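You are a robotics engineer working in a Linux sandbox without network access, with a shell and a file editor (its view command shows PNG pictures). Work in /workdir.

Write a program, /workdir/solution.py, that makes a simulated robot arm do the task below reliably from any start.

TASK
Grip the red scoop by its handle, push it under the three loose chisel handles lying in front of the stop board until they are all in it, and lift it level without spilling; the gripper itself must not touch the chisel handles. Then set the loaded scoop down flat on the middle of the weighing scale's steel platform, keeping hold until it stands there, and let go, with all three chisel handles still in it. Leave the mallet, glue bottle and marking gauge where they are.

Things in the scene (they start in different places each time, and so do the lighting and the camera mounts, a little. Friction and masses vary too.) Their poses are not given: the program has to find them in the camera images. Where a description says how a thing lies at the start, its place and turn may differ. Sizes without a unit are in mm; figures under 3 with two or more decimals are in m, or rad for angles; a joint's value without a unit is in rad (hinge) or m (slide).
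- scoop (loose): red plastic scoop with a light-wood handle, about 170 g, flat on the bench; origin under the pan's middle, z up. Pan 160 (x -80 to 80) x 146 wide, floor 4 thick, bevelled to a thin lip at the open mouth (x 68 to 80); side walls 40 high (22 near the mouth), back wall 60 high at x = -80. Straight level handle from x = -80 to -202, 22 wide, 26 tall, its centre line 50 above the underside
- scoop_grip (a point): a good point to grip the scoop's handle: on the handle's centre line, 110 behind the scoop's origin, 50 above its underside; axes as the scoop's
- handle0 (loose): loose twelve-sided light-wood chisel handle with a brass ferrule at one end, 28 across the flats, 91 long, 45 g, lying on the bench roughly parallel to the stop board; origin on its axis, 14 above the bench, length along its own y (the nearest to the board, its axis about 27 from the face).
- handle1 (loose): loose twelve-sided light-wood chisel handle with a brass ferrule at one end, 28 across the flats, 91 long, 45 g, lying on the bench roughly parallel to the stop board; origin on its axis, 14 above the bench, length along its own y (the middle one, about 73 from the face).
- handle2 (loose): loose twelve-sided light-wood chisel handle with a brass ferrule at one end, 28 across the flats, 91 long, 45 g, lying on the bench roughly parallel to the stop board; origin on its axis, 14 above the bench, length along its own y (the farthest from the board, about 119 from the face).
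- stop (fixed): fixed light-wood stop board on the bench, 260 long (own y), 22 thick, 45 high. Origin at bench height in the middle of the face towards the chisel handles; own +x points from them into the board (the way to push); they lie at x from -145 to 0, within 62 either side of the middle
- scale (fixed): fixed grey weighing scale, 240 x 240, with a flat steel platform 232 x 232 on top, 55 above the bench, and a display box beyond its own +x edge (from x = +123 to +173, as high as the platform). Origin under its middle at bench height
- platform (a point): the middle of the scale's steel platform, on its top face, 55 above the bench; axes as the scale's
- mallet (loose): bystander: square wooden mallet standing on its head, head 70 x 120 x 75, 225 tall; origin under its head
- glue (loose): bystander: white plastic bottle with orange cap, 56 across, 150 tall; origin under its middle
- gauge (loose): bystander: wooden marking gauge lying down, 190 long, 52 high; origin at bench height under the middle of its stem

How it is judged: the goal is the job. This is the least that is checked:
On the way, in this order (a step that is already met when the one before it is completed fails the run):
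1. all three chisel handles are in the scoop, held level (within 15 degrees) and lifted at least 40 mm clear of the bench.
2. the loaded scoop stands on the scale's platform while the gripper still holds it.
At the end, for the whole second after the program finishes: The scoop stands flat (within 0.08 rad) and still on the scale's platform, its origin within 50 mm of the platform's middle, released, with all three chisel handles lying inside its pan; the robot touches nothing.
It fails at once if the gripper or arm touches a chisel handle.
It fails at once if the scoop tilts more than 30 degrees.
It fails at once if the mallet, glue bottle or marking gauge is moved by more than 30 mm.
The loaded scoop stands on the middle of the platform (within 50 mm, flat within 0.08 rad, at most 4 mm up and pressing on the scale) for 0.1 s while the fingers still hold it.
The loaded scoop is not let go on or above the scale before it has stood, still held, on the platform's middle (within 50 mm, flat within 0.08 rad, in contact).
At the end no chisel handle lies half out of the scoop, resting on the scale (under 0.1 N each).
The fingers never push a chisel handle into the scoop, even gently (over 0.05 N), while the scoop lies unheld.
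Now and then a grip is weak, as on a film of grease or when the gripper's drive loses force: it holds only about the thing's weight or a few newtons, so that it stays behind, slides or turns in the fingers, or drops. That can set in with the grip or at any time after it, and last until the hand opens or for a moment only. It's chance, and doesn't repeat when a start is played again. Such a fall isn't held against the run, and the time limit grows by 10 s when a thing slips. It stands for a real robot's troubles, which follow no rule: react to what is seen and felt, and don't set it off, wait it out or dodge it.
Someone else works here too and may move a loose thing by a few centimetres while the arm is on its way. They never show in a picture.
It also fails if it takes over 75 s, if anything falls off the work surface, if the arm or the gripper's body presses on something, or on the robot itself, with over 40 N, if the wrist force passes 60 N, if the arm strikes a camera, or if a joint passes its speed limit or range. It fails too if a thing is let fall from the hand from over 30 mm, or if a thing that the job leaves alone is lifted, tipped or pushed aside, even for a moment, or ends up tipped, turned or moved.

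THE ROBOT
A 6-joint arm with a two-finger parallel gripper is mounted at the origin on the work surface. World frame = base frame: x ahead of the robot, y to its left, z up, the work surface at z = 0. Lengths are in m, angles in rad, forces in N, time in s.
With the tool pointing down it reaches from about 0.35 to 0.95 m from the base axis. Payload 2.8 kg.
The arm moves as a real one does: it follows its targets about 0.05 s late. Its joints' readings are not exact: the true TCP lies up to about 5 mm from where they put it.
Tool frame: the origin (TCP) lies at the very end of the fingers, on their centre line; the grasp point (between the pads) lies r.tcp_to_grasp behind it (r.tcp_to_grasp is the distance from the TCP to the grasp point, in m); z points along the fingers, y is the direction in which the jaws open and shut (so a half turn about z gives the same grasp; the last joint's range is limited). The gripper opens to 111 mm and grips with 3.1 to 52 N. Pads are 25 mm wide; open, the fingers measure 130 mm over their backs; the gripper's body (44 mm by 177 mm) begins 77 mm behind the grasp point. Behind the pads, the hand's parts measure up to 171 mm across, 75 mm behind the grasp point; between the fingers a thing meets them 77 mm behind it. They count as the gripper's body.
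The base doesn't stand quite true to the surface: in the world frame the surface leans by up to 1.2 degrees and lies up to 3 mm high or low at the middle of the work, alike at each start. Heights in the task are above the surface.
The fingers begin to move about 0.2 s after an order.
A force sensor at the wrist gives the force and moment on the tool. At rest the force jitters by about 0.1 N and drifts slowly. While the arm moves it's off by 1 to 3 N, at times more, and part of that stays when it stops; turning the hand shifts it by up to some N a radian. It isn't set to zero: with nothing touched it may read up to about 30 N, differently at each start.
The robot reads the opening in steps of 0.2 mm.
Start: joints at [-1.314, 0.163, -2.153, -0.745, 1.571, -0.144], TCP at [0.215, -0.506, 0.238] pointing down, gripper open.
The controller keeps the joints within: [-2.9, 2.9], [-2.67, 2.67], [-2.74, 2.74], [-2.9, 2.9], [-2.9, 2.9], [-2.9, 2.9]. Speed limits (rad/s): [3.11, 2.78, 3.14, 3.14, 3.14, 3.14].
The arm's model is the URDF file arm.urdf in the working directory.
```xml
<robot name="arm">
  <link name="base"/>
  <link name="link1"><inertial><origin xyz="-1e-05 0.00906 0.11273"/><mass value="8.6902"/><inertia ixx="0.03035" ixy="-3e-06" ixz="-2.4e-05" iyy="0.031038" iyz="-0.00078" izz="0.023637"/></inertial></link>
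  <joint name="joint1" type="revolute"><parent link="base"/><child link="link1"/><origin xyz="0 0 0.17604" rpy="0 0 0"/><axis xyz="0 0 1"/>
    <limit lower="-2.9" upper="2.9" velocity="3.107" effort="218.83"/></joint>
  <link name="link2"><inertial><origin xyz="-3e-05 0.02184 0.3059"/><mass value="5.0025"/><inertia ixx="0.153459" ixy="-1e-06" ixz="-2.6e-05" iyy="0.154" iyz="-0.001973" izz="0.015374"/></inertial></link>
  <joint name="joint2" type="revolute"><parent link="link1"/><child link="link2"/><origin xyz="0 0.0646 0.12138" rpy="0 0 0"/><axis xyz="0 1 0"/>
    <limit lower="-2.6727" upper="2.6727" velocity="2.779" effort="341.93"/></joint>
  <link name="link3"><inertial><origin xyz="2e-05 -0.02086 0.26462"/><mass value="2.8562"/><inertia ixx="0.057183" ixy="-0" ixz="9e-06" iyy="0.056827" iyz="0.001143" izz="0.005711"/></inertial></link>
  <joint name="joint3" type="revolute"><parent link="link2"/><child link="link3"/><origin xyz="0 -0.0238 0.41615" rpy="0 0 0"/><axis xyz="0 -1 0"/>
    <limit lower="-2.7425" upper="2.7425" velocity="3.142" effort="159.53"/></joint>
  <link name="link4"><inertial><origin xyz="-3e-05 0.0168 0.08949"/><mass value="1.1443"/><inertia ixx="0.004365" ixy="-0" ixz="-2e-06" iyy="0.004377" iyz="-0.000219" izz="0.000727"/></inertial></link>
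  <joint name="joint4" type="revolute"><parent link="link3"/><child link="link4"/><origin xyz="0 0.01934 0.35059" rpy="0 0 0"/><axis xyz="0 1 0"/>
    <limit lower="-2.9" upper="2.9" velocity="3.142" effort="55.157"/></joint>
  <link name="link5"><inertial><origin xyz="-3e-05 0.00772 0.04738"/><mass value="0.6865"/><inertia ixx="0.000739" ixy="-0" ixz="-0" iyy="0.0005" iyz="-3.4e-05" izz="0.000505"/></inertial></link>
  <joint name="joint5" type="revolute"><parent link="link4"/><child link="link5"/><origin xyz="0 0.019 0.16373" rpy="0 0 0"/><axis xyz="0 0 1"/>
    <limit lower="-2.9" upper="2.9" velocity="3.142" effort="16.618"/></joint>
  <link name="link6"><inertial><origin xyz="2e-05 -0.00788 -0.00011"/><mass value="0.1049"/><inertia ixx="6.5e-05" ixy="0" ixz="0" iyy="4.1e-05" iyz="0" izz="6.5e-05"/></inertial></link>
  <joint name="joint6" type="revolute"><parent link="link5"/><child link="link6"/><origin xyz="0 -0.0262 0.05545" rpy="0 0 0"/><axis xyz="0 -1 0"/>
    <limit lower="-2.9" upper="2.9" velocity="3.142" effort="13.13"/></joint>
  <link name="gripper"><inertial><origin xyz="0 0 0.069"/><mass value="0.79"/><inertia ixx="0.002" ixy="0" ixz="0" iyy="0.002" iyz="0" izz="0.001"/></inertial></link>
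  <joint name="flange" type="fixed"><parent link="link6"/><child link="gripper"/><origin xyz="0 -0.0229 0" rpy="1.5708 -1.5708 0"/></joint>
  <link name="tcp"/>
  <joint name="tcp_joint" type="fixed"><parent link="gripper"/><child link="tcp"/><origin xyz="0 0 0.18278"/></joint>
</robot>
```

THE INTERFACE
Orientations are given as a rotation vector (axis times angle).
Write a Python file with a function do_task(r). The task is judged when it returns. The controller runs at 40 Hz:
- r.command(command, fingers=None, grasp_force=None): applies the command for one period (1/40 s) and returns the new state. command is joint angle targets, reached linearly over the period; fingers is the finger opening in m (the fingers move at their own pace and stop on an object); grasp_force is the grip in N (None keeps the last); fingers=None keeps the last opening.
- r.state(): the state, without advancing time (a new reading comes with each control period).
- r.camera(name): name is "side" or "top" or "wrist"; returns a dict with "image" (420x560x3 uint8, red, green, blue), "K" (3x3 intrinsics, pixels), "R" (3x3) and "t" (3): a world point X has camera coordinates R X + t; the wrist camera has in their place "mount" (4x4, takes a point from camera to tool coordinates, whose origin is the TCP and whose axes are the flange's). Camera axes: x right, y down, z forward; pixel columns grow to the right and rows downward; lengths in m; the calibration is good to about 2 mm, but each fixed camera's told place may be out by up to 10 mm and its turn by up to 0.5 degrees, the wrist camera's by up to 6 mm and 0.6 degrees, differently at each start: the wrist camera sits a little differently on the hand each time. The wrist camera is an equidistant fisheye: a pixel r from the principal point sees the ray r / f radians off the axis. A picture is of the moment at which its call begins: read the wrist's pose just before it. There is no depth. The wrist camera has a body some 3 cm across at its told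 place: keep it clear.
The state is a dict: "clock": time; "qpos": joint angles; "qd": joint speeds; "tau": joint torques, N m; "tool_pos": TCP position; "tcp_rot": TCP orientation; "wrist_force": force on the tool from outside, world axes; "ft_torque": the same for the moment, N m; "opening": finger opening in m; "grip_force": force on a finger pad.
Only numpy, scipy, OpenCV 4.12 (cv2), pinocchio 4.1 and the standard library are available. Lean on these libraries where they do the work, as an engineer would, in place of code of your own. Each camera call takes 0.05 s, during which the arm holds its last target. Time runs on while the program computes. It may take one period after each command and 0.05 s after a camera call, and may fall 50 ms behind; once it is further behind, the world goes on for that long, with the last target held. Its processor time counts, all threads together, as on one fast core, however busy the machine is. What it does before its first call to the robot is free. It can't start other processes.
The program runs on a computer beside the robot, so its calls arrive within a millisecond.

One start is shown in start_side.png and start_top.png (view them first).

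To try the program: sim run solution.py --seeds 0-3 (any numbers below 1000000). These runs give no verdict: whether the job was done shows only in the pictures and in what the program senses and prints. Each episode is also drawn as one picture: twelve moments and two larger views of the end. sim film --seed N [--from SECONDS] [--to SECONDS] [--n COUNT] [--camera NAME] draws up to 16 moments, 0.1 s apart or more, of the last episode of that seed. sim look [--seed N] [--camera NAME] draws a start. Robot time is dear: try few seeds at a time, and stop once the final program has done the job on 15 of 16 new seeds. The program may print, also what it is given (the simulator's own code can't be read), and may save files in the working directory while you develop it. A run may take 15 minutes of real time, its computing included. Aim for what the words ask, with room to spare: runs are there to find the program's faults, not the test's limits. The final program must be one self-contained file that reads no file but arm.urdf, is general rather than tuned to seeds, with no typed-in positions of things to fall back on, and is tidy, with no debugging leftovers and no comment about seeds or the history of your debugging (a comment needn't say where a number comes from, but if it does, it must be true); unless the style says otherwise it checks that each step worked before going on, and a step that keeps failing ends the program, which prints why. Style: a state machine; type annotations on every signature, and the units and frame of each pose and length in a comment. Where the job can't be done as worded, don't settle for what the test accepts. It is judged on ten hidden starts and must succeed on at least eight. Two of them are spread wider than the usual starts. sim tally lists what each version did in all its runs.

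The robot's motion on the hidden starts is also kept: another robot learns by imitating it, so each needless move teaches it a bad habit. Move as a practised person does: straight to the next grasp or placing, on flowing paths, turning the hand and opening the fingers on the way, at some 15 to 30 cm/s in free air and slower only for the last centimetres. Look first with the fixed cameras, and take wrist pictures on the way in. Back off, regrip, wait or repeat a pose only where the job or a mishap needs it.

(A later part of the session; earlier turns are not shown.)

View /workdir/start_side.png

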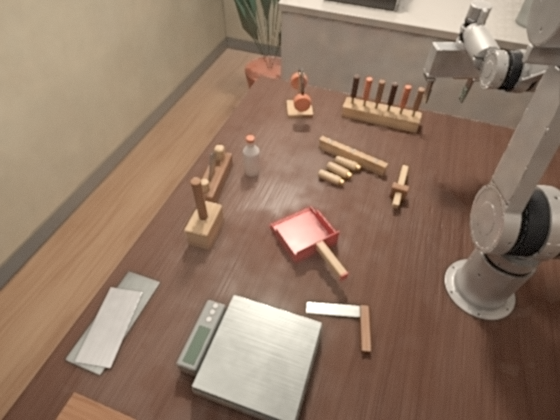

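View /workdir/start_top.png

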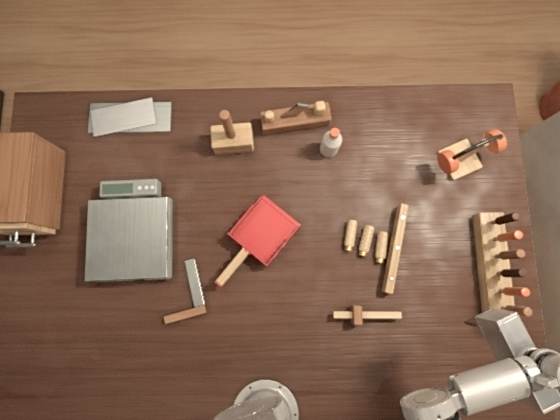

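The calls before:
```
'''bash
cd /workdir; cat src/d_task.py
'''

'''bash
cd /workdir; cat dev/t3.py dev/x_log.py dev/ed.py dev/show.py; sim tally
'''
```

```text
# ---------------------------------------------------------------- the job

HAND_LEANS = np.radians((25, 19, 12, 4, -5, -13))  # back from the pan; the more, the better the wrist camera sees the lip
GRIP_FORCE = 50.0  # N
OPENING = 0.064  # m, round the scoop's handle
HOVER = 0.045  # m above the grip point, from where the hand comes straight down
LANDING_GAP = 0.003  # m above a surface, from where the scoop is lowered by feel
CREEP_SPEED = 0.009  # m/s, while feeling for a contact
RUN_UP = 0.013  # m between the lip and the nearest chisel handle as the push begins
PUSH_PITCH = 0.04  # rad, mouth down, so that the lip rather than the heel rides on the bench
SEATING_PITCH = -0.21  # rad, mouth up, while the chisel handles roll to the back of the pan
CARRY_PITCH = -0.09  # rad, mouth up
CARRY_HEIGHT = PLATFORM_HEIGHT + 0.012  # m, of the pan's heel above the bench
EMPTY_LOAD = 0.135  # kg in the middle of the pan that would give the empty scoop's moment
SLIP_SPREAD = (0.004, 0.0, 0.003, 0.0, 0.04, 0.0)  # m, rad: how the hold may shift between two pictures
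MOST_VISITS = 6  # to any one state


class State(Enum):
    SURVEY = auto()
    REACH = auto()
    GRIP = auto()
    TAKE_STOCK = auto()
    LINE_UP = auto()
    PUSH = auto()
    LIFT = auto()
    CARRY = auto()
    SET_DOWN = auto()
    RELEASE = auto()
    RECOVER = auto()
    DONE = auto()


class Slipped(Exception):
    """The scoop is no longer held firmly."""


class Job:
    """The state machine. Each state is the method of its name, which returns the next state."""

    def __init__(self, robot: Any) -> None:
        self.belief = Belief()
        self.arm = Arm(robot)
        self.first_top: Picture | None = None  # before anything was touched
        self.top: Picture | None = None  # taken while the fingers closed, if still up to date
        self.zero_moment = 0.0  # N m, with the hand empty
        self.least_load = -np.inf  # kg: the scoop has slipped if it weighs less
        self.light_readings = 0
        self.trail: list[Array] = []  # the stances passed through since the scoop left the bench
        self.lip_way = np.zeros((0, 4))  # the push: x, y (m), heading and pitch (rad) of the lip, stop board's frame

    def run(self) -> None:
        state, visits = State.SURVEY, Counter()
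        while state is not State.DONE:
            visits[state] += 1
            if visits[state] > MOST_VISITS:
                raise Failure(f"the step {state.name} keeps failing")
            try:
                state = getattr(self, state.name.lower())()
            except Slipped as sign:
                print(f"{self.arm.state['clock']:.1f} s: the scoop slipped in {state.name}: {sign}")
                state = State.RECOVER

    # ------------------------------------------------------------ moving and feeling

    @property
    def load(self) -> float:
        """The mass (kg) in the middle of the pan that would give the moment now felt; negative when it is pressed up."""
        return (self.arm.moment - self.zero_moment) / self.arm.moment_per_kg

    def move(self, lead: float = 0.0, until: Callable[[], bool] | None = None, watch: bool = True) -> bool:
        """Follow the strokes to `lead` (s) before their end, watching the grip. True if `until` stopped them at a contact."""
        while self.arm.time_left > lead + 1e-6:
            self.arm.tick()
            if self.belief.holding and watch:
                self.trail.append(self.arm.stance)
                self.watch_grip()
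            if until is not None and until():
                self.arm.stop_at_contact()
                return True
        return False

    def wait(self, duration: float, until: Callable[[], bool] = lambda: False) -> None:
        """Let up to `duration` (s) pass, or less if `until` comes true."""
        for _ in range(round(duration / PERIOD)):
            if until():
                break
            self.arm.tick()

    def watch_grip(self) -> None:
        if self.arm.state["opening"] < 0.016 or self.arm.state["grip_force"] < GRIP_FORCE / 2:
            raise Slipped("the fingers lost their grip")
        self.light_readings = self.light_readings + 1 if self.load < self.least_load else 0
        if self.light_readings >= 2:
            raise Slipped("its weight came off the hand")

    def pressed(self, force: float) -> Callable[[], bool]:
        """A test of whether the force on the hand has changed by more than `force` (N) from now."""
        start = self.arm.force
        return lambda: bool(np.linalg.norm(self.arm.force - start) > force)

    def creep(self, direction: Array, length: float, until: Callable[[], bool]) -> bool:
        """Go on slowly in a direction (unit vector, world) as the strokes end, for up to `length` (m), to a contact."""
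        self.arm.add(np.r_[direction * length, 0, 0, 0], length / CREEP_SPEED + 0.1, max(self.arm.time_left - 0.15, 0), 0.1)
        return self.move(until=until)

    def steer(self, goal: Array) -> float:
        """Bend the motion under way towards a new goal stance; returns how far (m) the goal moved."""
        delta = goal - self.arm.goal
        size = max(np.linalg.norm(delta[:3]), 0.1 * np.abs(delta[3:]).max())
        self.arm.add(delta, max(self.arm.time_left, travel_time(size, 0.2, 0.3)))
        return float(size)

    def stance_for(self, scoop: Pose) -> Array:
        """The stance that holds the scoop at a pose in the bench frame."""
        hold = self.belief.hold() if self.belief.holding else self.arm.intended_hold
        return self.arm.stance_of(self.belief.bench() @ scoop @ inv(hold), self.arm.goal[YAW])

    def stance_at_lip(self, lip: Sequence[float], height: float = 0.0) -> Array:
        """The stance with the lip's middle at x, y, heading and pitch (stop board's frame), `height` (m) above the bench."""
        at_lip = planar(*self.belief["stop"]) @ planar(*lip[:3]) @ pose((0, 0, height), (0, lip[3], 0))
        return self.stance_for(at_lip @ pose((-LIP_X, 0, 0)))

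    def scoop_in(self, name: str, stance: Array | None = None) -> Pose:
        """The scoop's pose in another thing's frame, now or at a stance."""
        tool = self.arm.tool_of(self.arm.stance if stance is None else stance)
        return inv(self.belief.thing(name, tool)) @ self.belief.thing("scoop", tool)

    def planner(self, pushing: bool = False) -> Planner:
        """A planner for the things as now known; while `pushing`, the board and the chisel handles are not in the way."""
        belief, axis = self.belief, (0.0, 0.0, 0.0, 0.0)
        margin = 0.013 if pushing else 0.025
        obstacles = [
            Obstacle(belief["mallet"], FOOTPRINTS["mallet"], 0.075, margin), Obstacle(belief["mallet"], axis, 0.225, margin, 0.018),
            Obstacle(belief["glue"], axis, 0.112, margin, 0.028), Obstacle(belief["glue"], axis, 0.15, margin, 0.018),
            Obstacle(belief["gauge"], FOOTPRINTS["gauge"], 0.04, margin), Obstacle(belief["gauge"], FOOTPRINTS["fence"], 0.052, margin),
            Obstacle(belief["scale"], FOOTPRINTS["scale"], PLATFORM_HEIGHT, 0.008),
            Obstacle(belief["scale"], FOOTPRINTS["display"], PLATFORM_HEIGHT, 0.008)]
        if not pushing:
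            obstacles.append(Obstacle(belief["stop"], FOOTPRINTS["stop"], BOARD_HEIGHT, 0.008))
            obstacles += [Obstacle(belief[name], FOOTPRINTS["chisel"], 2 * CHISEL_RADIUS, 0.008) for name in self.loose_chisels()]
        return Planner(self.arm, belief.bench(), obstacles)

    def set_off(self, strokes: Sequence[Stroke]) -> None:
        for stroke in strokes:
            self.arm.add(stroke.path, stroke.duration, stroke.start, stroke.ramp)

    # ------------------------------------------------------------ looking

    def look(self, camera: str) -> Picture:
        self.belief.forget("shake")
        return self.arm.look(camera)

    def loose_chisels(self) -> list[str]:
        """The chisel handles known to lie on the bench."""
        return [name for name in CHISELS if name in self.belief.placed]

    def locate_chisels(self, pictures: Sequence[Picture], area: Rect, count: int) -> None:
        """Find up to `count` chisel handles on the bench within `area` (stop board's frame)."""
        self.belief.placed -= set(CHISELS)
        for name, where in zip(CHISELS, search_chisels(self.belief, pictures, area, count, self.first_top)):
            self.belief.forget(name, where, (0.005, 0.005, 0.1))
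        for name, picture in product(self.loose_chisels(), pictures):
            self.belief.fit(picture, name, 3 if picture.name == "top" else 8)

    def locate_bystanders(self, top: Picture, side: Picture) -> None:
        """Find the bystanders, or follow those that have since been moved, as far as the arm does not hide them."""
        belief = self.belief
        for name, (where, score) in search_bystanders(belief, top, side).items():
            if name not in belief.placed:
                require(name, (where, score), 0.2)
            elif score < 0.45 or not 0.016 < np.linalg.norm((where - belief[name])[:2]) < 0.06:
                continue
            belief.forget(name, where, (0.008, 0.008, 0.2))
            for picture in (top, side):
                belief.fit(picture, name, 5, 0.5)

    def locate_scoop(self, picture: Picture) -> bool:
        """Find the scoop afresh, since it may have been moved: near where it was, or else by a search."""
        belief, last = self.belief, self.belief["scoop"]
        belief.forget("scoop", last)
        if belief.fit(picture, "scoop", 24 if picture.name == "wrist" else 6):
            return True
        where, score = search_scoop(belief, picture, (last[0] - 0.25, last[0] + 0.25, last[1] - 0.25, last[1] + 0.25))
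        belief.forget("scoop", where)
        if score > 0.4 and belief.fit(picture, "scoop", 20 if picture.name == "wrist" else 6):
            return True
        belief.forget("scoop", last)
        return False

    def check_hold(self) -> Picture:
        """See how the scoop now sits in the fingers, and return the wrist picture."""
        wrist = self.look("wrist")
        self.belief.loosen("held", SLIP_SPREAD)
        if not self.belief.fit(wrist, "scoop", 12, 0.5):
            raise Slipped("it is not where it was held")
        forward, _, up, _, pitch, _ = self.belief["held"]
        if abs(forward) > 0.015 or abs(up) > 0.009 or abs(pitch) > 0.07:
            raise Slipped("it has moved in the fingers")
        return wrist

    # ------------------------------------------------------------ the states

    def survey(self) -> State:
        """Find everything with the fixed cameras."""
        belief = self.belief
        top, side = self.look("top"), self.look("side")
        belief.forget("scoop", require("scoop", search_scoop(belief, top, WORK_AREA), 0.4))
        belief.forget("stop", search_stop(belief, top))
        belief.forget("scale", search_scale(belief, top, side))
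        for name in ("scoop", "scale", "stop"):
            belief.fit(top, name, 5, 0.5)
        self.locate_chisels([top], grown(FOOTPRINTS["heap"], 0.06), len(CHISELS))
        for name, reach in (("scoop", 12), ("stop", 8)):
            belief.fit(side, name, reach)
        self.locate_bystanders(top, side)
        self.first_top = top
        ratings = []
        for lean in HAND_LEANS:
            ratings.append(self.rate_lean(lean))
            if ratings[-1] >= 0:
                break
        self.lean_hand(HAND_LEANS[np.argmax(np.array(ratings) - 0.002 * np.arange(len(ratings)))])
        return State.REACH

    def lean_hand(self, lean: float) -> None:
        self.arm.lean_hand(lean)
        self.belief.intended_hold = self.arm.intended_hold

    def rate_lean(self, lean: float) -> float:
        """How far (m) the room for the arm, and past the other things, falls short with the hand so leant (rad); 0 if not at all."""
        self.lean_hand(lean)
        slack = self.plan_push()
        grip, push = self.grip_stance(), [self.stance_at_lip(lip) for lip in self.lip_way[::13]]
        tipped = push[-1] + change(z=CARRY_HEIGHT, pitch=SEATING_PITCH - self.lip_way[-1, 3])
        way_in = self.arm.goal + np.linspace(0, 1, 9)[:, None] ** 2 * change(z=(grip - self.arm.goal)[Z]) + arc(self.arm.goal, grip, 9)
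        return min(slack, self.arm.room(np.vstack([way_in, np.linspace(grip, push[0], 5), push, tipped])), 0.0)

    def grip_stance(self) -> Array:
        return self.stance_for(planar(*self.belief["scoop"]) @ pose((0, 0, self.belief.scoop_support)))

    def reach(self) -> State:
        """Bring the open fingers over the scoop's handle and down round it, correcting from wrist pictures on the way."""
        arm, above = self.arm, change(z=HOVER)
        arm.opening = OPENING
        delta = self.grip_stance() + above - arm.goal
        across = arc(arm.goal, arm.goal + delta, 41)
        duration = max(travel_time(path_length(across), 0.29, 0.6), travel_time(delta[YAW], 1.3, 0.4))
        vertical = travel_time(delta[Z], 0.14, 0.6)
        arm.add(across, duration, vertical if delta[Z] > 0.005 else 0.0, 0.6)
        arm.add(change(z=delta[Z]), vertical, 0.0 if delta[Z] > 0.005 else max(duration + 0.15 - vertical, 0.0), 0.6)
        if duration > 1.8:
            self.move(0.55 * duration)
            self.belief.fit(self.look("wrist"), "stop", 18)
            self.move(0.8)
            wrist = self.look("wrist")
            if self.locate_scoop(wrist):
                self.belief.fit(wrist, "stop", 10)
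                self.steer(self.grip_stance() + above)
        self.move(0.3)
        if not self.locate_scoop(self.look("wrist")):
            self.move()
            if not (self.locate_scoop(self.look("top")) or self.locate_scoop(self.look("side"))):
                print("the scoop is not to be seen")
            return State.REACH
        if self.steer(self.grip_stance() + above) > 0.008:
            self.move(0.15)
        arm.add(-above, 0.8)
        if self.move(0.1, self.pressed(10.0)):
            print("the fingers met something on the way down")
            arm.add(above / 2, 0.4)
            self.move()
            return State.REACH
        return State.GRIP

    def grip(self) -> State:
        """Close on the handle, and check the grip by feel and by sight."""
        arm, belief = self.arm, self.belief
        arm.opening, arm.grip_force = 0.0, GRIP_FORCE
        self.wait(0.15)
        moments = []
        for _ in range(4):
            arm.tick()
            moments.append(arm.moment)
        self.zero_moment = float(np.mean(moments))
        self.top, side = self.look("top"), self.look("side")
        self.locate_bystanders(self.top, side)
        self.wait(0.8, lambda: arm.state["grip_force"] > 0.9 * GRIP_FORCE)
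        belief.holding, self.least_load, self.trail = True, -np.inf, [arm.stance]
        belief.forget("held")
        self.watch_grip()
        if arm.state["opening"] > 0.028:
            raise Slipped("the fingers did not close on its handle")
        return State.TAKE_STOCK
< truncated lines 295-317 >
...r what stands behind; one that starts askew swings them past it.
        """
        planner, (start, shifts) = self.planner(pushing=True), self.push_start()

        def rate(pitch: float, stays_steep: bool, skew: float) -> tuple[float, Array]:
            way = way_to_board(start, pitch, pitch if stays_steep else PUSH_PITCH, skew, np.clip(-0.05 * skew, *shifts))
            return float((planner.gaps(np.array([self.stance_at_lip(lip) for lip in way[::3]])) - planner.margins).min()), way

        side = max((1, -1), key=lambda sign: rate(PUSH_PITCH, False, 0.24 * sign)[0] + rate(0.16, True, 0.24 * sign)[0])
        choices = product((PUSH_PITCH, 0.08, 0.12, 0.16, 0.2), (False, True), side * 0.08 * np.arange(6))
        best_slack = -np.inf
        for choice in sorted(choices, key=lambda c: c[0] * (1.2 if c[1] else 1.0) + 1.5 * abs(c[2])):
            slack, way = rate(*choice)
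            if slack > best_slack + 0.001 or slack >= 0:
                self.lip_way, best_slack = way, slack
            if slack >= 0:
                break
        return best_slack

    def push_start(self) -> tuple[Array, tuple[float, float]]:
        """Where the lip should start (x, y, heading; board's frame) to take in as many loose chisel handles as it can.

        Also by how much (m) it may start to the right and to the left of that, with the hindmost still between the walls.
        """
        lip_pose = self.scoop_in("stop") @ pose((LIP_X, 0, 0))
        lip, on_bench = flatten(lip_pose), lip_pose[2, 3] < 0.01
        if not self.loose_chisels():  # the missing ones can only lie under the scoop or across its lip
            if lip[0] < -0.3 or abs(lip[1]) > 0.12 or abs(lip[2]) > 0.3:
                raise Failure("a chisel handle cannot be found")
            return lip if on_bench else np.array([lip[0] - 0.12, lip[1], 0.0]), (0.0, 0.0)
        chisels = [inv(planar(*self.belief["stop"])) @ planar(*self.belief[name]) for name in self.loose_chisels()]
        x, _, yaw = np.transpose([flatten(chisel) for chisel in chisels])
        turned = planar(0, 0, np.clip(yaw.mean(), -0.6, 0.6) if x.max() < -0.2 else 0.0)
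        x, y, yaw = np.transpose([flatten(inv(turned) @ chisel) for chisel in chisels])
        group = max((y[(y >= low) & (y <= low + 0.046)] for low in y), key=len)
        middle = (group.min() + group.max()) / 2
        backs = x - CHISEL_RADIUS - CHISEL_HALF_LENGTH * np.abs(np.sin(yaw))
        hindmost = np.argmin(np.where(np.abs(y - middle) < PAN_HALF_WIDTH + CHISEL_HALF_LENGTH, backs, np.inf))
        start = turned @ planar(backs[hindmost] - RUN_UP, middle, 0)
        offset = y[hindmost] - middle
        ahead, aside, askew = flatten(inv(start) @ planar(*lip))
        in_line = on_bench and -0.1 < ahead < 0.03 and abs(aside) < 0.006 and abs(askew) < 0.03
        return lip if in_line else flatten(start), (min(offset - 0.015, 0.0), max(offset + 0.015, 0.0))

    def line_up(self) -> State:
        """Swing the scoop round behind the loose chisel handles, and bring its lip down onto the bench."""
        arm = self.arm
        start = self.stance_at_lip(self.lip_way[0], LANDING_GAP)
        near = np.linalg.norm((start - arm.goal)[:2]) < 0.012 and abs((start - arm.goal)[YAW]) < 0.06
        rises = (0.0,) if near else (0.015, 0.04, 0.065) if arm.goal[Z] - start[Z] < 0.02 else (0.0, 0.015)
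        self.set_off(self.planner().route(arm.goal, start, rises, 0.25, 0.5, ((0, 1), (0.35, 1), (0, 0.65))))
        if not near:
            self.move(arm.time_left - 0.3)
            self.least_load = 0.6 * EMPTY_LOAD
            self.move(0.35)
        self.check_hold()
        self.steer(self.stance_at_lip(self.lip_way[0], LANDING_GAP))
        hanging, self.least_load = max(self.load, EMPTY_LOAD), -np.inf
        if not self.creep(-self.belief.bench()[:3, 2], LANDING_GAP + 0.007, lambda: self.load < hanging - 0.15):
            raise Slipped("its lip did not meet the bench")
        return State.PUSH

    def push(self) -> State:
        """Slide the lip along the bench, under the chisel handles and up to the board."""
        arm = self.arm
        # The lip sinks a little on the way, which the pads take up, so that it stays on the bench.
        stances = np.array([self.stance_at_lip(*entry) for entry in zip(self.lip_way, np.linspace(0, -0.0015, len(self.lip_way)))])
        self.belief.placed -= set(CHISELS)
        arm.add(stances - stances[0], travel_time(path_length(stances), 0.1, 0.45), 0.0, 0.45)
        forward, start = self.belief.thing("stop", arm.tool)[:3, 0], arm.force

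        def resisted(force: float) -> Callable[[], bool]:
            return lambda: bool((start - arm.force) @ forward > force)

        touched = self.move(0.2, resisted(15.0)) or self.creep(forward, 0.012, resisted(5.0))
        if touched and apply(self.scoop_in("stop"), (LIP_X, 0, 0))[0] > -0.005:
            return State.LIFT
        print("the lip was held up short of the board" if touched else "the lip did not meet the board")
        arm.add(np.r_[-0.015 * forward, 0, 0, 0], 0.4)
        self.move()
        return State.TAKE_STOCK

    def lift(self) -> State:
        """Raise the mouth and draw back briskly, which rolls the load to the back of the pan; lift, and count the load."""
        arm = self.arm
        scoop = inv(self.belief.bench()) @ self.belief.thing("scoop", arm.tool_of(arm.stance))
        lip, pitch = scoop @ pose((LIP_X, 0, 0)), -np.arcsin(scoop[2, 0])
        backward = -np.r_[scoop[:2, 0], 0, 0, 0, 0]
        tipping = np.array([self.stance_for(pose((0, 0, 0.19 * (pitch - angle))) @ lip @ pose(rotvec=(0, angle - pitch, 0)) @ pose((-LIP_X, 0, 0)))
                            for angle in np.linspace(pitch, SEATING_PITCH, 12)])
        tipped = 0.1 + travel_time(pitch - SEATING_PITCH, 0.8, 0.3)  # s
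        arm.add(0.004 * backward, 0.2)  # frees the lip from the board
        arm.add(tipping - tipping[0], tipped - 0.1, 0.1)
        arm.add(0.025 * backward, 0.35, tipped - 0.22)
        carried = self.stance_for(planar(*flatten(scoop)) @ pose((-LIP_X, 0, CARRY_HEIGHT), (0, CARRY_PITCH, 0)) @ pose((LIP_X, 0, 0)))
        arm.add(change(z=carried[Z] - arm.goal[Z]), 0.9, 0.2)
        arm.add(change(), 0.35, tipped + 0.13)  # time for the load to roll
        self.trail = [arm.stance]
        self.move(arm.time_left - 0.3)
        self.least_load = 0.75 * EMPTY_LOAD
        self.move()
        count, front = measure_load(self.belief, self.check_hold())
        if front > 0.06:
            print("a chisel handle lies at the very lip")
            arm.add(0.025 * backward, 0.3)
            arm.add(change(), 0.7)
            self.move()
            count, front = measure_load(self.belief, self.check_hold())
        if count < len(CHISELS):
            print(f"only {count} chisel handles are in the scoop")
            return State.TAKE_STOCK
        return State.CARRY

    def stance_on_scale(self, yaw: float, height: float, pitch: float) -> Array:
        """The stance with the scoop over the platform's middle, its heel `height` (m) above it; yaw in the bench frame."""
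        heel = pose((-LIP_X, 0, PLATFORM_HEIGHT + height), (0, pitch, 0))
        return self.stance_for(planar(*self.belief["scale"][:2], yaw) @ heel @ pose((LIP_X, 0, 0)))

    def carry(self) -> State:
        """Carry the load, nearly level and just clear of the platform, to the middle of the scale."""
        arm = self.arm
        bearing = np.arctan2(self.belief["scale"][1], self.belief["scale"][0])
        yaw = float(np.clip(arm.goal[YAW], bearing - 1.3, bearing + 1.3))  # keeps the wrist on the robot's side of the scale
        goal = self.stance_on_scale(yaw, CARRY_HEIGHT - PLATFORM_HEIGHT, CARRY_PITCH)
        easing = change(pitch=(goal - arm.goal)[PITCH])
        self.set_off(self.planner().route(arm.goal + easing, goal, (0.0,), 0.26, 0.8, ((0.35, 1), (0, 1), (0.6, 1))))
        arm.add(easing, 0.9)
        self.least_load = 1.1 * EMPTY_LOAD
        self.move(0.45)
        self.belief.fit(self.check_hold(), "scale", 8)
        return State.SET_DOWN

    def set_down(self) -> State:
        """Lower the scoop flat onto the platform until that bears its weight, and see that it stands there loaded."""
        arm = self.arm
        goal = self.stance_on_scale(arm.goal[YAW], LANDING_GAP, 0.0)
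        delta = goal - arm.goal
        arm.add(delta * [1, 1, 0, 1, 0, 0], max(arm.time_left, travel_time(np.linalg.norm(delta[:2]), 0.2, 0.4)))
        arm.add(delta * [0, 0, 1, 0, 1, 1], 0.7, max(arm.time_left - 0.45, 0))
        self.least_load = -np.inf
        knocked = self.pressed(20.0)
        if self.move(0.15, knocked, watch=False):
            raise Slipped("it struck the scale")
        self.arm.add(change(z=-LANDING_GAP - 0.007), 0.01 / CREEP_SPEED + 0.1, 0.0, 0.1)
        borne = self.move(until=lambda: self.load < -0.03 or knocked(), watch=False)
        self.wait(0.1)
        wrist = self.look("wrist")
        self.belief.loosen("held", 2 * np.array(SLIP_SPREAD))
        seen = self.belief.fit(wrist, "scoop", 20, 0.5)
        standing = self.scoop_in("scale")
        if not (seen and borne and np.linalg.norm(standing[:2, 3]) < 0.03 and standing[2, 2] > np.cos(0.04)):
            print("the scoop does not yet stand flat on the middle of the platform")
            arm.add(change(z=0.006), 0.3)
            self.move(watch=False)
            return State.SET_DOWN if arm.state["opening"] > 0.016 else State.RECOVER
        if measure_load(self.belief, wrist)[0] < len(CHISELS):
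            print("a chisel handle was lost on the way")
            self.let_go(PLATFORM_HEIGHT)
            return State.GRIP
        return State.RELEASE

    def let_go(self, support: float) -> None:
        """Open the fingers, leaving the scoop on a surface `support` (m) above the bench."""
        belief = self.belief
        belief.forget("scoop", flatten(inv(belief.bench()) @ belief.thing("scoop", self.arm.tool)))
        belief.holding, belief.scoop_support, self.least_load = False, support, -np.inf
        self.arm.opening = OPENING
        self.wait(1.0, lambda: self.arm.state["opening"] > 0.036)
        if self.arm.state["opening"] <= 0.036:
            raise Failure("the fingers do not open")

    def release(self) -> State:
        """Let go, lift the hand clear, and see that the loaded scoop stays on the platform."""
        self.let_go(PLATFORM_HEIGHT)
        self.arm.add(change(z=0.07), 0.7)
        self.move()
        wrist = self.look("wrist")
        if not self.locate_scoop(wrist):
            raise Failure("the scoop does not stand on the platform after letting go")
        if np.linalg.norm(self.scoop_in("scale")[:2, 3]) > 0.04 or measure_load(self.belief, wrist)[0] < len(CHISELS):
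            print("the scoop has moved or lost some of its load")
            return State.REACH
        return State.DONE

    def recover(self) -> State:
        """After a slip: put the scoop down flat at once, let go, and take a fresh grip."""
        arm, belief = self.arm, self.belief
        self.least_load = -np.inf
        heel = apply(self.scoop_in("scale"), (-LIP_X, 0, 0))
        over_scale = np.abs(heel[:2]).max() < 0.125
        dropped = arm.state["opening"] < 0.016
        if over_scale and not dropped:
            belief.forget("held")
            return State.SET_DOWN
        arm.brake(0.15)
        if not dropped:
            self.lay_down()
        self.let_go(PLATFORM_HEIGHT if np.abs(self.scoop_in("scale")[:2, 3]).max() < 0.116 else 0.0)
        if not self.locate_scoop(self.look("wrist")):
            return State.REACH
        offset = inv(arm.tool_of(self.grip_stance())) @ arm.tool_of(arm.goal)
        if abs(offset[1, 3]) > 0.01 or np.linalg.norm(offset[:3, 3]) > 0.03:
            return State.REACH
        self.steer(self.grip_stance())
        return State.REACH if self.move(0.1, self.pressed(10.0)) else State.GRIP

    def lay_down(self) -> None:
        """Lower the slipping scoop onto the bench, going back along its trail as far as needed to find room."""
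        arm = self.arm
        self.belief.forget("held")
        trail = np.array([arm.goal, *self.trail[::-3], self.trail[0]])
        to_bench = inv(self.belief.bench())
        flat = np.array([self.stance_for(pose((0, 0, 0.002)) @ planar(*flatten(to_bench @ arm.tool_of(stance) @ arm.intended_hold)))
                         for stance in trail])
        gaps = self.planner().gaps(flat).min(1)
        spot = flat[np.argmax(gaps > min(0.004, gaps.max() - 1e-6))]
        delta = spot - arm.goal
        length = np.linalg.norm(delta[:2])
        across = travel_time(length, 0.3, 0.25)
        arm.add(delta * [1, 1, 0, 1, 0, 0], across, 0.0, 0.25)
        fall = min(delta[Z] + 0.014, 0.0)  # the rest is done slowly, since the scoop may hang low in the fingers
        down, delay = travel_time(fall, 0.3, 0.2), across - 0.15 if length > 0.01 else 0.0
        arm.add(change(z=fall) + delta * [0, 0, 0, 0, 1, 1], down, delay)
        arm.add(change(z=delta[Z] - fall), travel_time(delta[Z] - fall, 0.025, 0.1), delay + down - 0.15, 0.1)
        self.move(until=self.pressed(14.0), watch=False)


def arc(start: Array, goal: Array, count: int) -> Array:
    """Changes of stance that swing round the robot's base from `start` to `goal`, all but the height."""
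    shares = np.linspace(0, 1, count)
    path = np.outer(shares, (goal - start) * [1, 1, 0, 1, 1, 1])
    first, last = complex(*start[:2]), complex(*goal[:2])
    spiral = first * (last / first) ** shares - first
    path[:, X], path[:, Y] = spiral.real, spiral.imag
    return path


def way_to_board(start: Array, first_pitch: float, last_pitch: float, skew: float, shift: float) -> Array:
    """The lip's way from `start` (x, y, heading) to just short of the board, which it meets squarely.

    Rows of x, y (m), heading and pitch (rad) in the board's frame. The scoop starts turned by `skew` (rad)
    and shifted to the left by `shift` (m).
    """
    x = np.linspace(min(start[0] - 0.055 * abs(skew), -0.006), -0.004, 40)
    straight_x = max(x[0] + 0.001, -0.11)  # from here on the lip runs straight
    end_y = np.clip(start[1], -0.085, 0.085) if start[0] < -0.2 else start[1]
    curve = CubicHermiteSpline([x[0], straight_x], [start[1], end_y], [np.tan(start[2]) if x[0] < -0.13 else 0.0, 0.0])
    along = np.minimum(x, straight_x)
    settled_x = max(x[0] + 0.001, -0.06)  # and by here it has its last heading and pitch
    unsettled = 0.5 + 0.5 * np.cos(np.interp(x, (max(x[0], min(-0.15, x[0] / 2)), settled_x), (0, np.pi)))
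    return np.column_stack([x, curve(along) + shift * unsettled, np.arctan(curve(along, 1)) + skew * unsettled,
                            last_pitch + (first_pitch - last_pitch) * unsettled])


def do_task(r: Any) -> None:
    """Do the job with the robot `r`; if a step keeps failing, say why and stop."""
    try:
        Job(r).run()
    except Failure as reason:
        print(f"Stopped: {reason}")
```

```text
import sys; sys.path[:0]=['dev','.']
import draw,numpy as np,pickle,time,cv2,glob
import solution as S
np.set_printoptions(precision=2,suppress=True,linewidth=220)
class R:
    tcp_to_grasp=.0115
    def __init__(s,d): s.d=d
    def state(s): return s.d['state']
    def camera(s,n): return s.d[n]
sb=S.search_bystanders; sc=[]
def sb2(*a):
    o=sb(*a); sc[:]=[v[1] for v in o.values()]; return o
S.search_bystanders=sb2
fit=S.Belief.fit; bad=[]
def f2(s,p,n,*a):
    o=fit(s,p,n,*a)
    if not o: bad.append(p.name[0]+':'+n)
    return o
S.Belief.fit=f2
T=[]
se=S.Plan.search; M=[]
def s2(p,m,*a):
    o=se(p,m,*a); M.append((p,m.copy(),o,a)); return o
S.Plan.search=s2
def second(k):
    p,m,o,a=M[k]; m=m*(np.hypot(p.x-o[0][0],p.y-o[0][1])>.11); return se(p,m.astype(np.float32),*a)[1]
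def goto(st):
    for x in np.linspace(J.arm.stance_of(J.arm.tool,0),st,12): J.arm.joints=J.arm.solve(x+S.change(z=.05)*(not np.allclose(x,st)),J.arm.joints)
def rep(P,st,strokes):
    t=np.linspace(0,max(s.end for s in strokes),80); X=st+sum(s.at(t) for s in strokes); G=P.gaps(X)*1e3
    c=strokes[1].path; sw=np.linalg.norm((c[20]-c[-1]/2)[:2])
    return 'T%.1f rise%d sw%d by%d oth%d room%d'%(t[-1],strokes[0].path[2]*1e3,sw*1e3,G[:,:6].min(),G[:,6:].min(),J.arm.room(X[::4])*1e3)
for i in (eval(sys.argv[1]) if len(sys.argv)>1 else range(40)):
    d=pickle.load(open(f'data/s{i}.pkl','rb')); bad.clear()
    try:
        t0=time.process_time(); J=S.Job(R(d)); J.survey(); t1=time.process_time()-t0; b=J.belief
        T.append(draw.overlay(S,b,J.first_top,d['top']['image'],b.placed,1)[70:350,80:460]); cv2.putText(T[-1],str(i),(5,20),0,.7,(0,255,0),2)
        lean=np.degrees(np.arcsin(abs(J.arm.tool_to_stance[0,2]))); g=J.grip_stance(); sc+=[second(-3),second(-2),second(-1)]; q0=J.arm.joints
        for x in J.arm.goal+S.arc(J.arm.goal,g,12): J.arm.joints=J.arm.solve(x+S.change(z=g[2]-x[2]),J.arm.joints)
        sl=J.plan_push(); w=J.lip_way
        t0=time.process_time(); P=J.planner(); s0=J.stance_at_lip(w[0],.003); r1=rep(P,g,P.route(g,s0,(0.015,0.04,0.065),.25,.5,((0,1),(.35,1),(0,.65)))); t2=time.process_time()-t0
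        n=len(J.loose_chisels()); b.placed-=set(S.CHISELS); P=J.planner()
        s1=J.stance_at_lip((-0.025,w[-1,1],0,-.09),.067+.0144); be=np.arctan2(*b['scale'][1::-1]); s2=J.stance_on_scale(np.clip(s1[3],be-1.3,be+1.3),.012,-.09)
        t0=time.process_time(); r2=rep(P,s1,P.route(s1,s2,(0.,),.26,.8,((.35,1),(0,1),(.6,1)))); t3=time.process_time()-t0
        print(i,n,np.array(sc),'r %.2f yaw %.1f %.1f '%(np.hypot(*g[:2]),b['scoop'][2],b['scale'][2]),'lean %d push p%.2f-%.2f skew%.2f sl%d |'%(round(lean),w[0,3],w[-1,3],w[0,2],sl*1e3),r1,'|',r2,'| t %.1f %.1f %.1f'%(t1,t2,t3),*[x for x in bad if x!='t:glue'])
    except S.Failure as e: print(i,'FAIL',e)
while len(T)%5: T.append(T[0]*0)
cv2.imwrite('pics/a.png',np.vstack([np.hstack(T[k:k+5]) for k in range(0,len(T),5)]))

# ======== dev harness
import pickle,time,traceback
INJECT=None
def do_task(r):
    log=[];pics=[];tag=['init']; J=None; t_in=[0]; fired=[None]; seen=Counter()
    for st in State:
        n=st.name.lower()
        if hasattr(Job,n):
            def w(self,f=getattr(Job,n),n=n):
                tag[0]=n; t_in[0]=self.arm.state['clock']; seen[n]+=1; print('%s@%.1f'%(n,t_in[0]),end=' '); return f(self)
            setattr(Job,n,w)
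    tick=Arm.tick; look=Arm.look; fit=Belief.fit; ml=measure_load
    def tk(self):
        if INJECT and fired[0] is None and tag[0]==INJECT[0] and self.state['clock']-t_in[0]>=INJECT[1]: fired[0]=self.state['clock']; print('[inject]',end=' ')
        weak=fired[0] is not None and fired[0]>=0 and self.state['clock']-fired[0]<INJECT[2]
        if weak and self.opening>0.03 and J.belief.holding is False and tag[0]!='grip': fired[0]=-1; weak=False
        g=self.grip_force
        if weak: self.grip_force=INJECT[3]
        tick(self); self.grip_force=g
        if INJECT and fired[0] is not None and fired[0]>0 and INJECT[4] and self.state['grip_force']>1: self.state=dict(self.state,grip_force=50.)
        log.append((tag[0],self.state,self.stance,J.load,J.least_load))
    def lk(self,c):
        p=look(self,c); pics.append([tag[0],p,self.state,pickle.dumps(J.belief.__dict__)]); return p
    def ft(self,p,n,*a):
        ok=fit(self,p,n,*a)
        if not ok: print('(no fit %s/%s)'%(p.name,n),end=' ')
        for e in pics:
            if e[1] is p: e[3]=pickle.dumps(self.__dict__)
        return ok
    def m2(b,w):
        o=ml(b,w); print('[n=%d front=%.3f held=%s]'%(*o,(b['held'][[0,2,4]]*1000).round(1)),end=' '); return o
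    sc=Arm.stop_at_contact
    def s2(self):
        sc(self)
        if J.belief.holding:
            print('<lip %s>'%(apply(J.scoop_in('stop'),(LIP_X,0,0))*1000).round(1) if tag[0]!='set_down' else '<on %s>'%(J.scoop_in('scale')[:3,3]*1000).round(1),end=' ')
    Arm.tick=tk; Arm.look=lk; Belief.fit=ft; globals()['measure_load']=m2; Arm.stop_at_contact=s2
    try:
        J=Job(r); J.run(); print('DONE')
    except Failure as e: print('Stopped:',e)
    finally:
        fn='/workdir/data/e_%d.pkl'%time.time_ns(); print(fn, 'bench',J.belief['bench'].round(4))
        keep=('name','tool','robot_parts','intrinsics','told','image')
        pickle.dump((log,[(p[0],{k:p[1].__dict__[k] for k in keep},p[2],p[3]) for p in pics]),open(fn,'wb'))
def edit(f,*pairs):
    p=f'/workdir/src/{f}.py'; s=open(p).read()
    for a,b in pairs:
        if isinstance(a,tuple):
            i=s.index(a[0]); j=s.index(a[1],i); s=s[:i]+b+s[j:]
        else:
            assert a in s,a
            s=s.replace(a,b)
    open(p,'w').write(s)
import sys,pickle,glob,numpy as np,cv2,importlib
sys.path[:0]=['.','dev']
open('dev/vis.py','w').write(''.join(open(f'src/{f}.py').read() for f in('a_head','b_vision','c_robot')))
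import vis as S, draw
def load(fn=None):
    fn=fn or sorted(glob.glob('data/e_*.pkl'))[-1]
    log,pics=pickle.load(open(fn,'rb')); out=[]
    for p in pics:
        pic=object.__new__(S.Picture); pic.__dict__.update(p[1]); b=None
        if len(p)>3: b=object.__new__(S.Belief); b.__dict__.update(pickle.loads(p[3]))
        out.append((p[0],pic,p[2],b))
    return log,out
if __name__=='__main__':
    log,pics=load(sys.argv[1] if len(sys.argv)>1 else None); ims=[]
    for tag,pic,st,b in pics[2:]:
        im=draw.overlay(S,b,pic,pic.image,b.placed,1) if b else pic.image[...,::-1].copy()
        cv2.putText(im,'%s %.2f'%(tag,st['clock']),(5,410),0,.6,(0,255,0),2); ims.append(im)
    while len(ims)%4: ims.append(ims[0]*0)
    cv2.imwrite('pics/a.png',np.vstack([np.hstack(ims[k:k+4]) for k in range(0,len(ims),4)]))
version 1, dev/grab.py: 40 runs, on seeds 0-39; peak wrist force 0 N, highest fall 0 mm, largest shift of a thing to be left alone 0 mm
version 2, exp.py: 1 runs, on seeds 3; peak wrist force 65 N, highest fall 0 mm, largest shift of a thing to be left alone 0 mm
version 3, exp.py: 1 runs, on seeds 3; peak wrist force 3 N, highest fall 0 mm, largest shift of a thing to be left alone 0 mm
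version 4, exp.py: 1 runs, on seeds 3; peak wrist force 3 N, highest fall 0 mm, largest shift of a thing to be left alone 0 mm
version 5, exp.py: 1 runs, on seeds 3; peak wrist force 28 N, highest fall 0 mm, largest shift of a thing to be left alone 0 mm
version 6, exp.py: 1 runs, on seeds 3; peak wrist force 32 N, highest fall 13 mm, largest shift of a thing to be left alone 0 mm
version 7, exp.py: 4 runs, on seeds 0-3; peak wrist force 12 N, highest fall 0 mm, largest shift of a thing to be left alone 0 mm
The program as it stands hasn't run.
```

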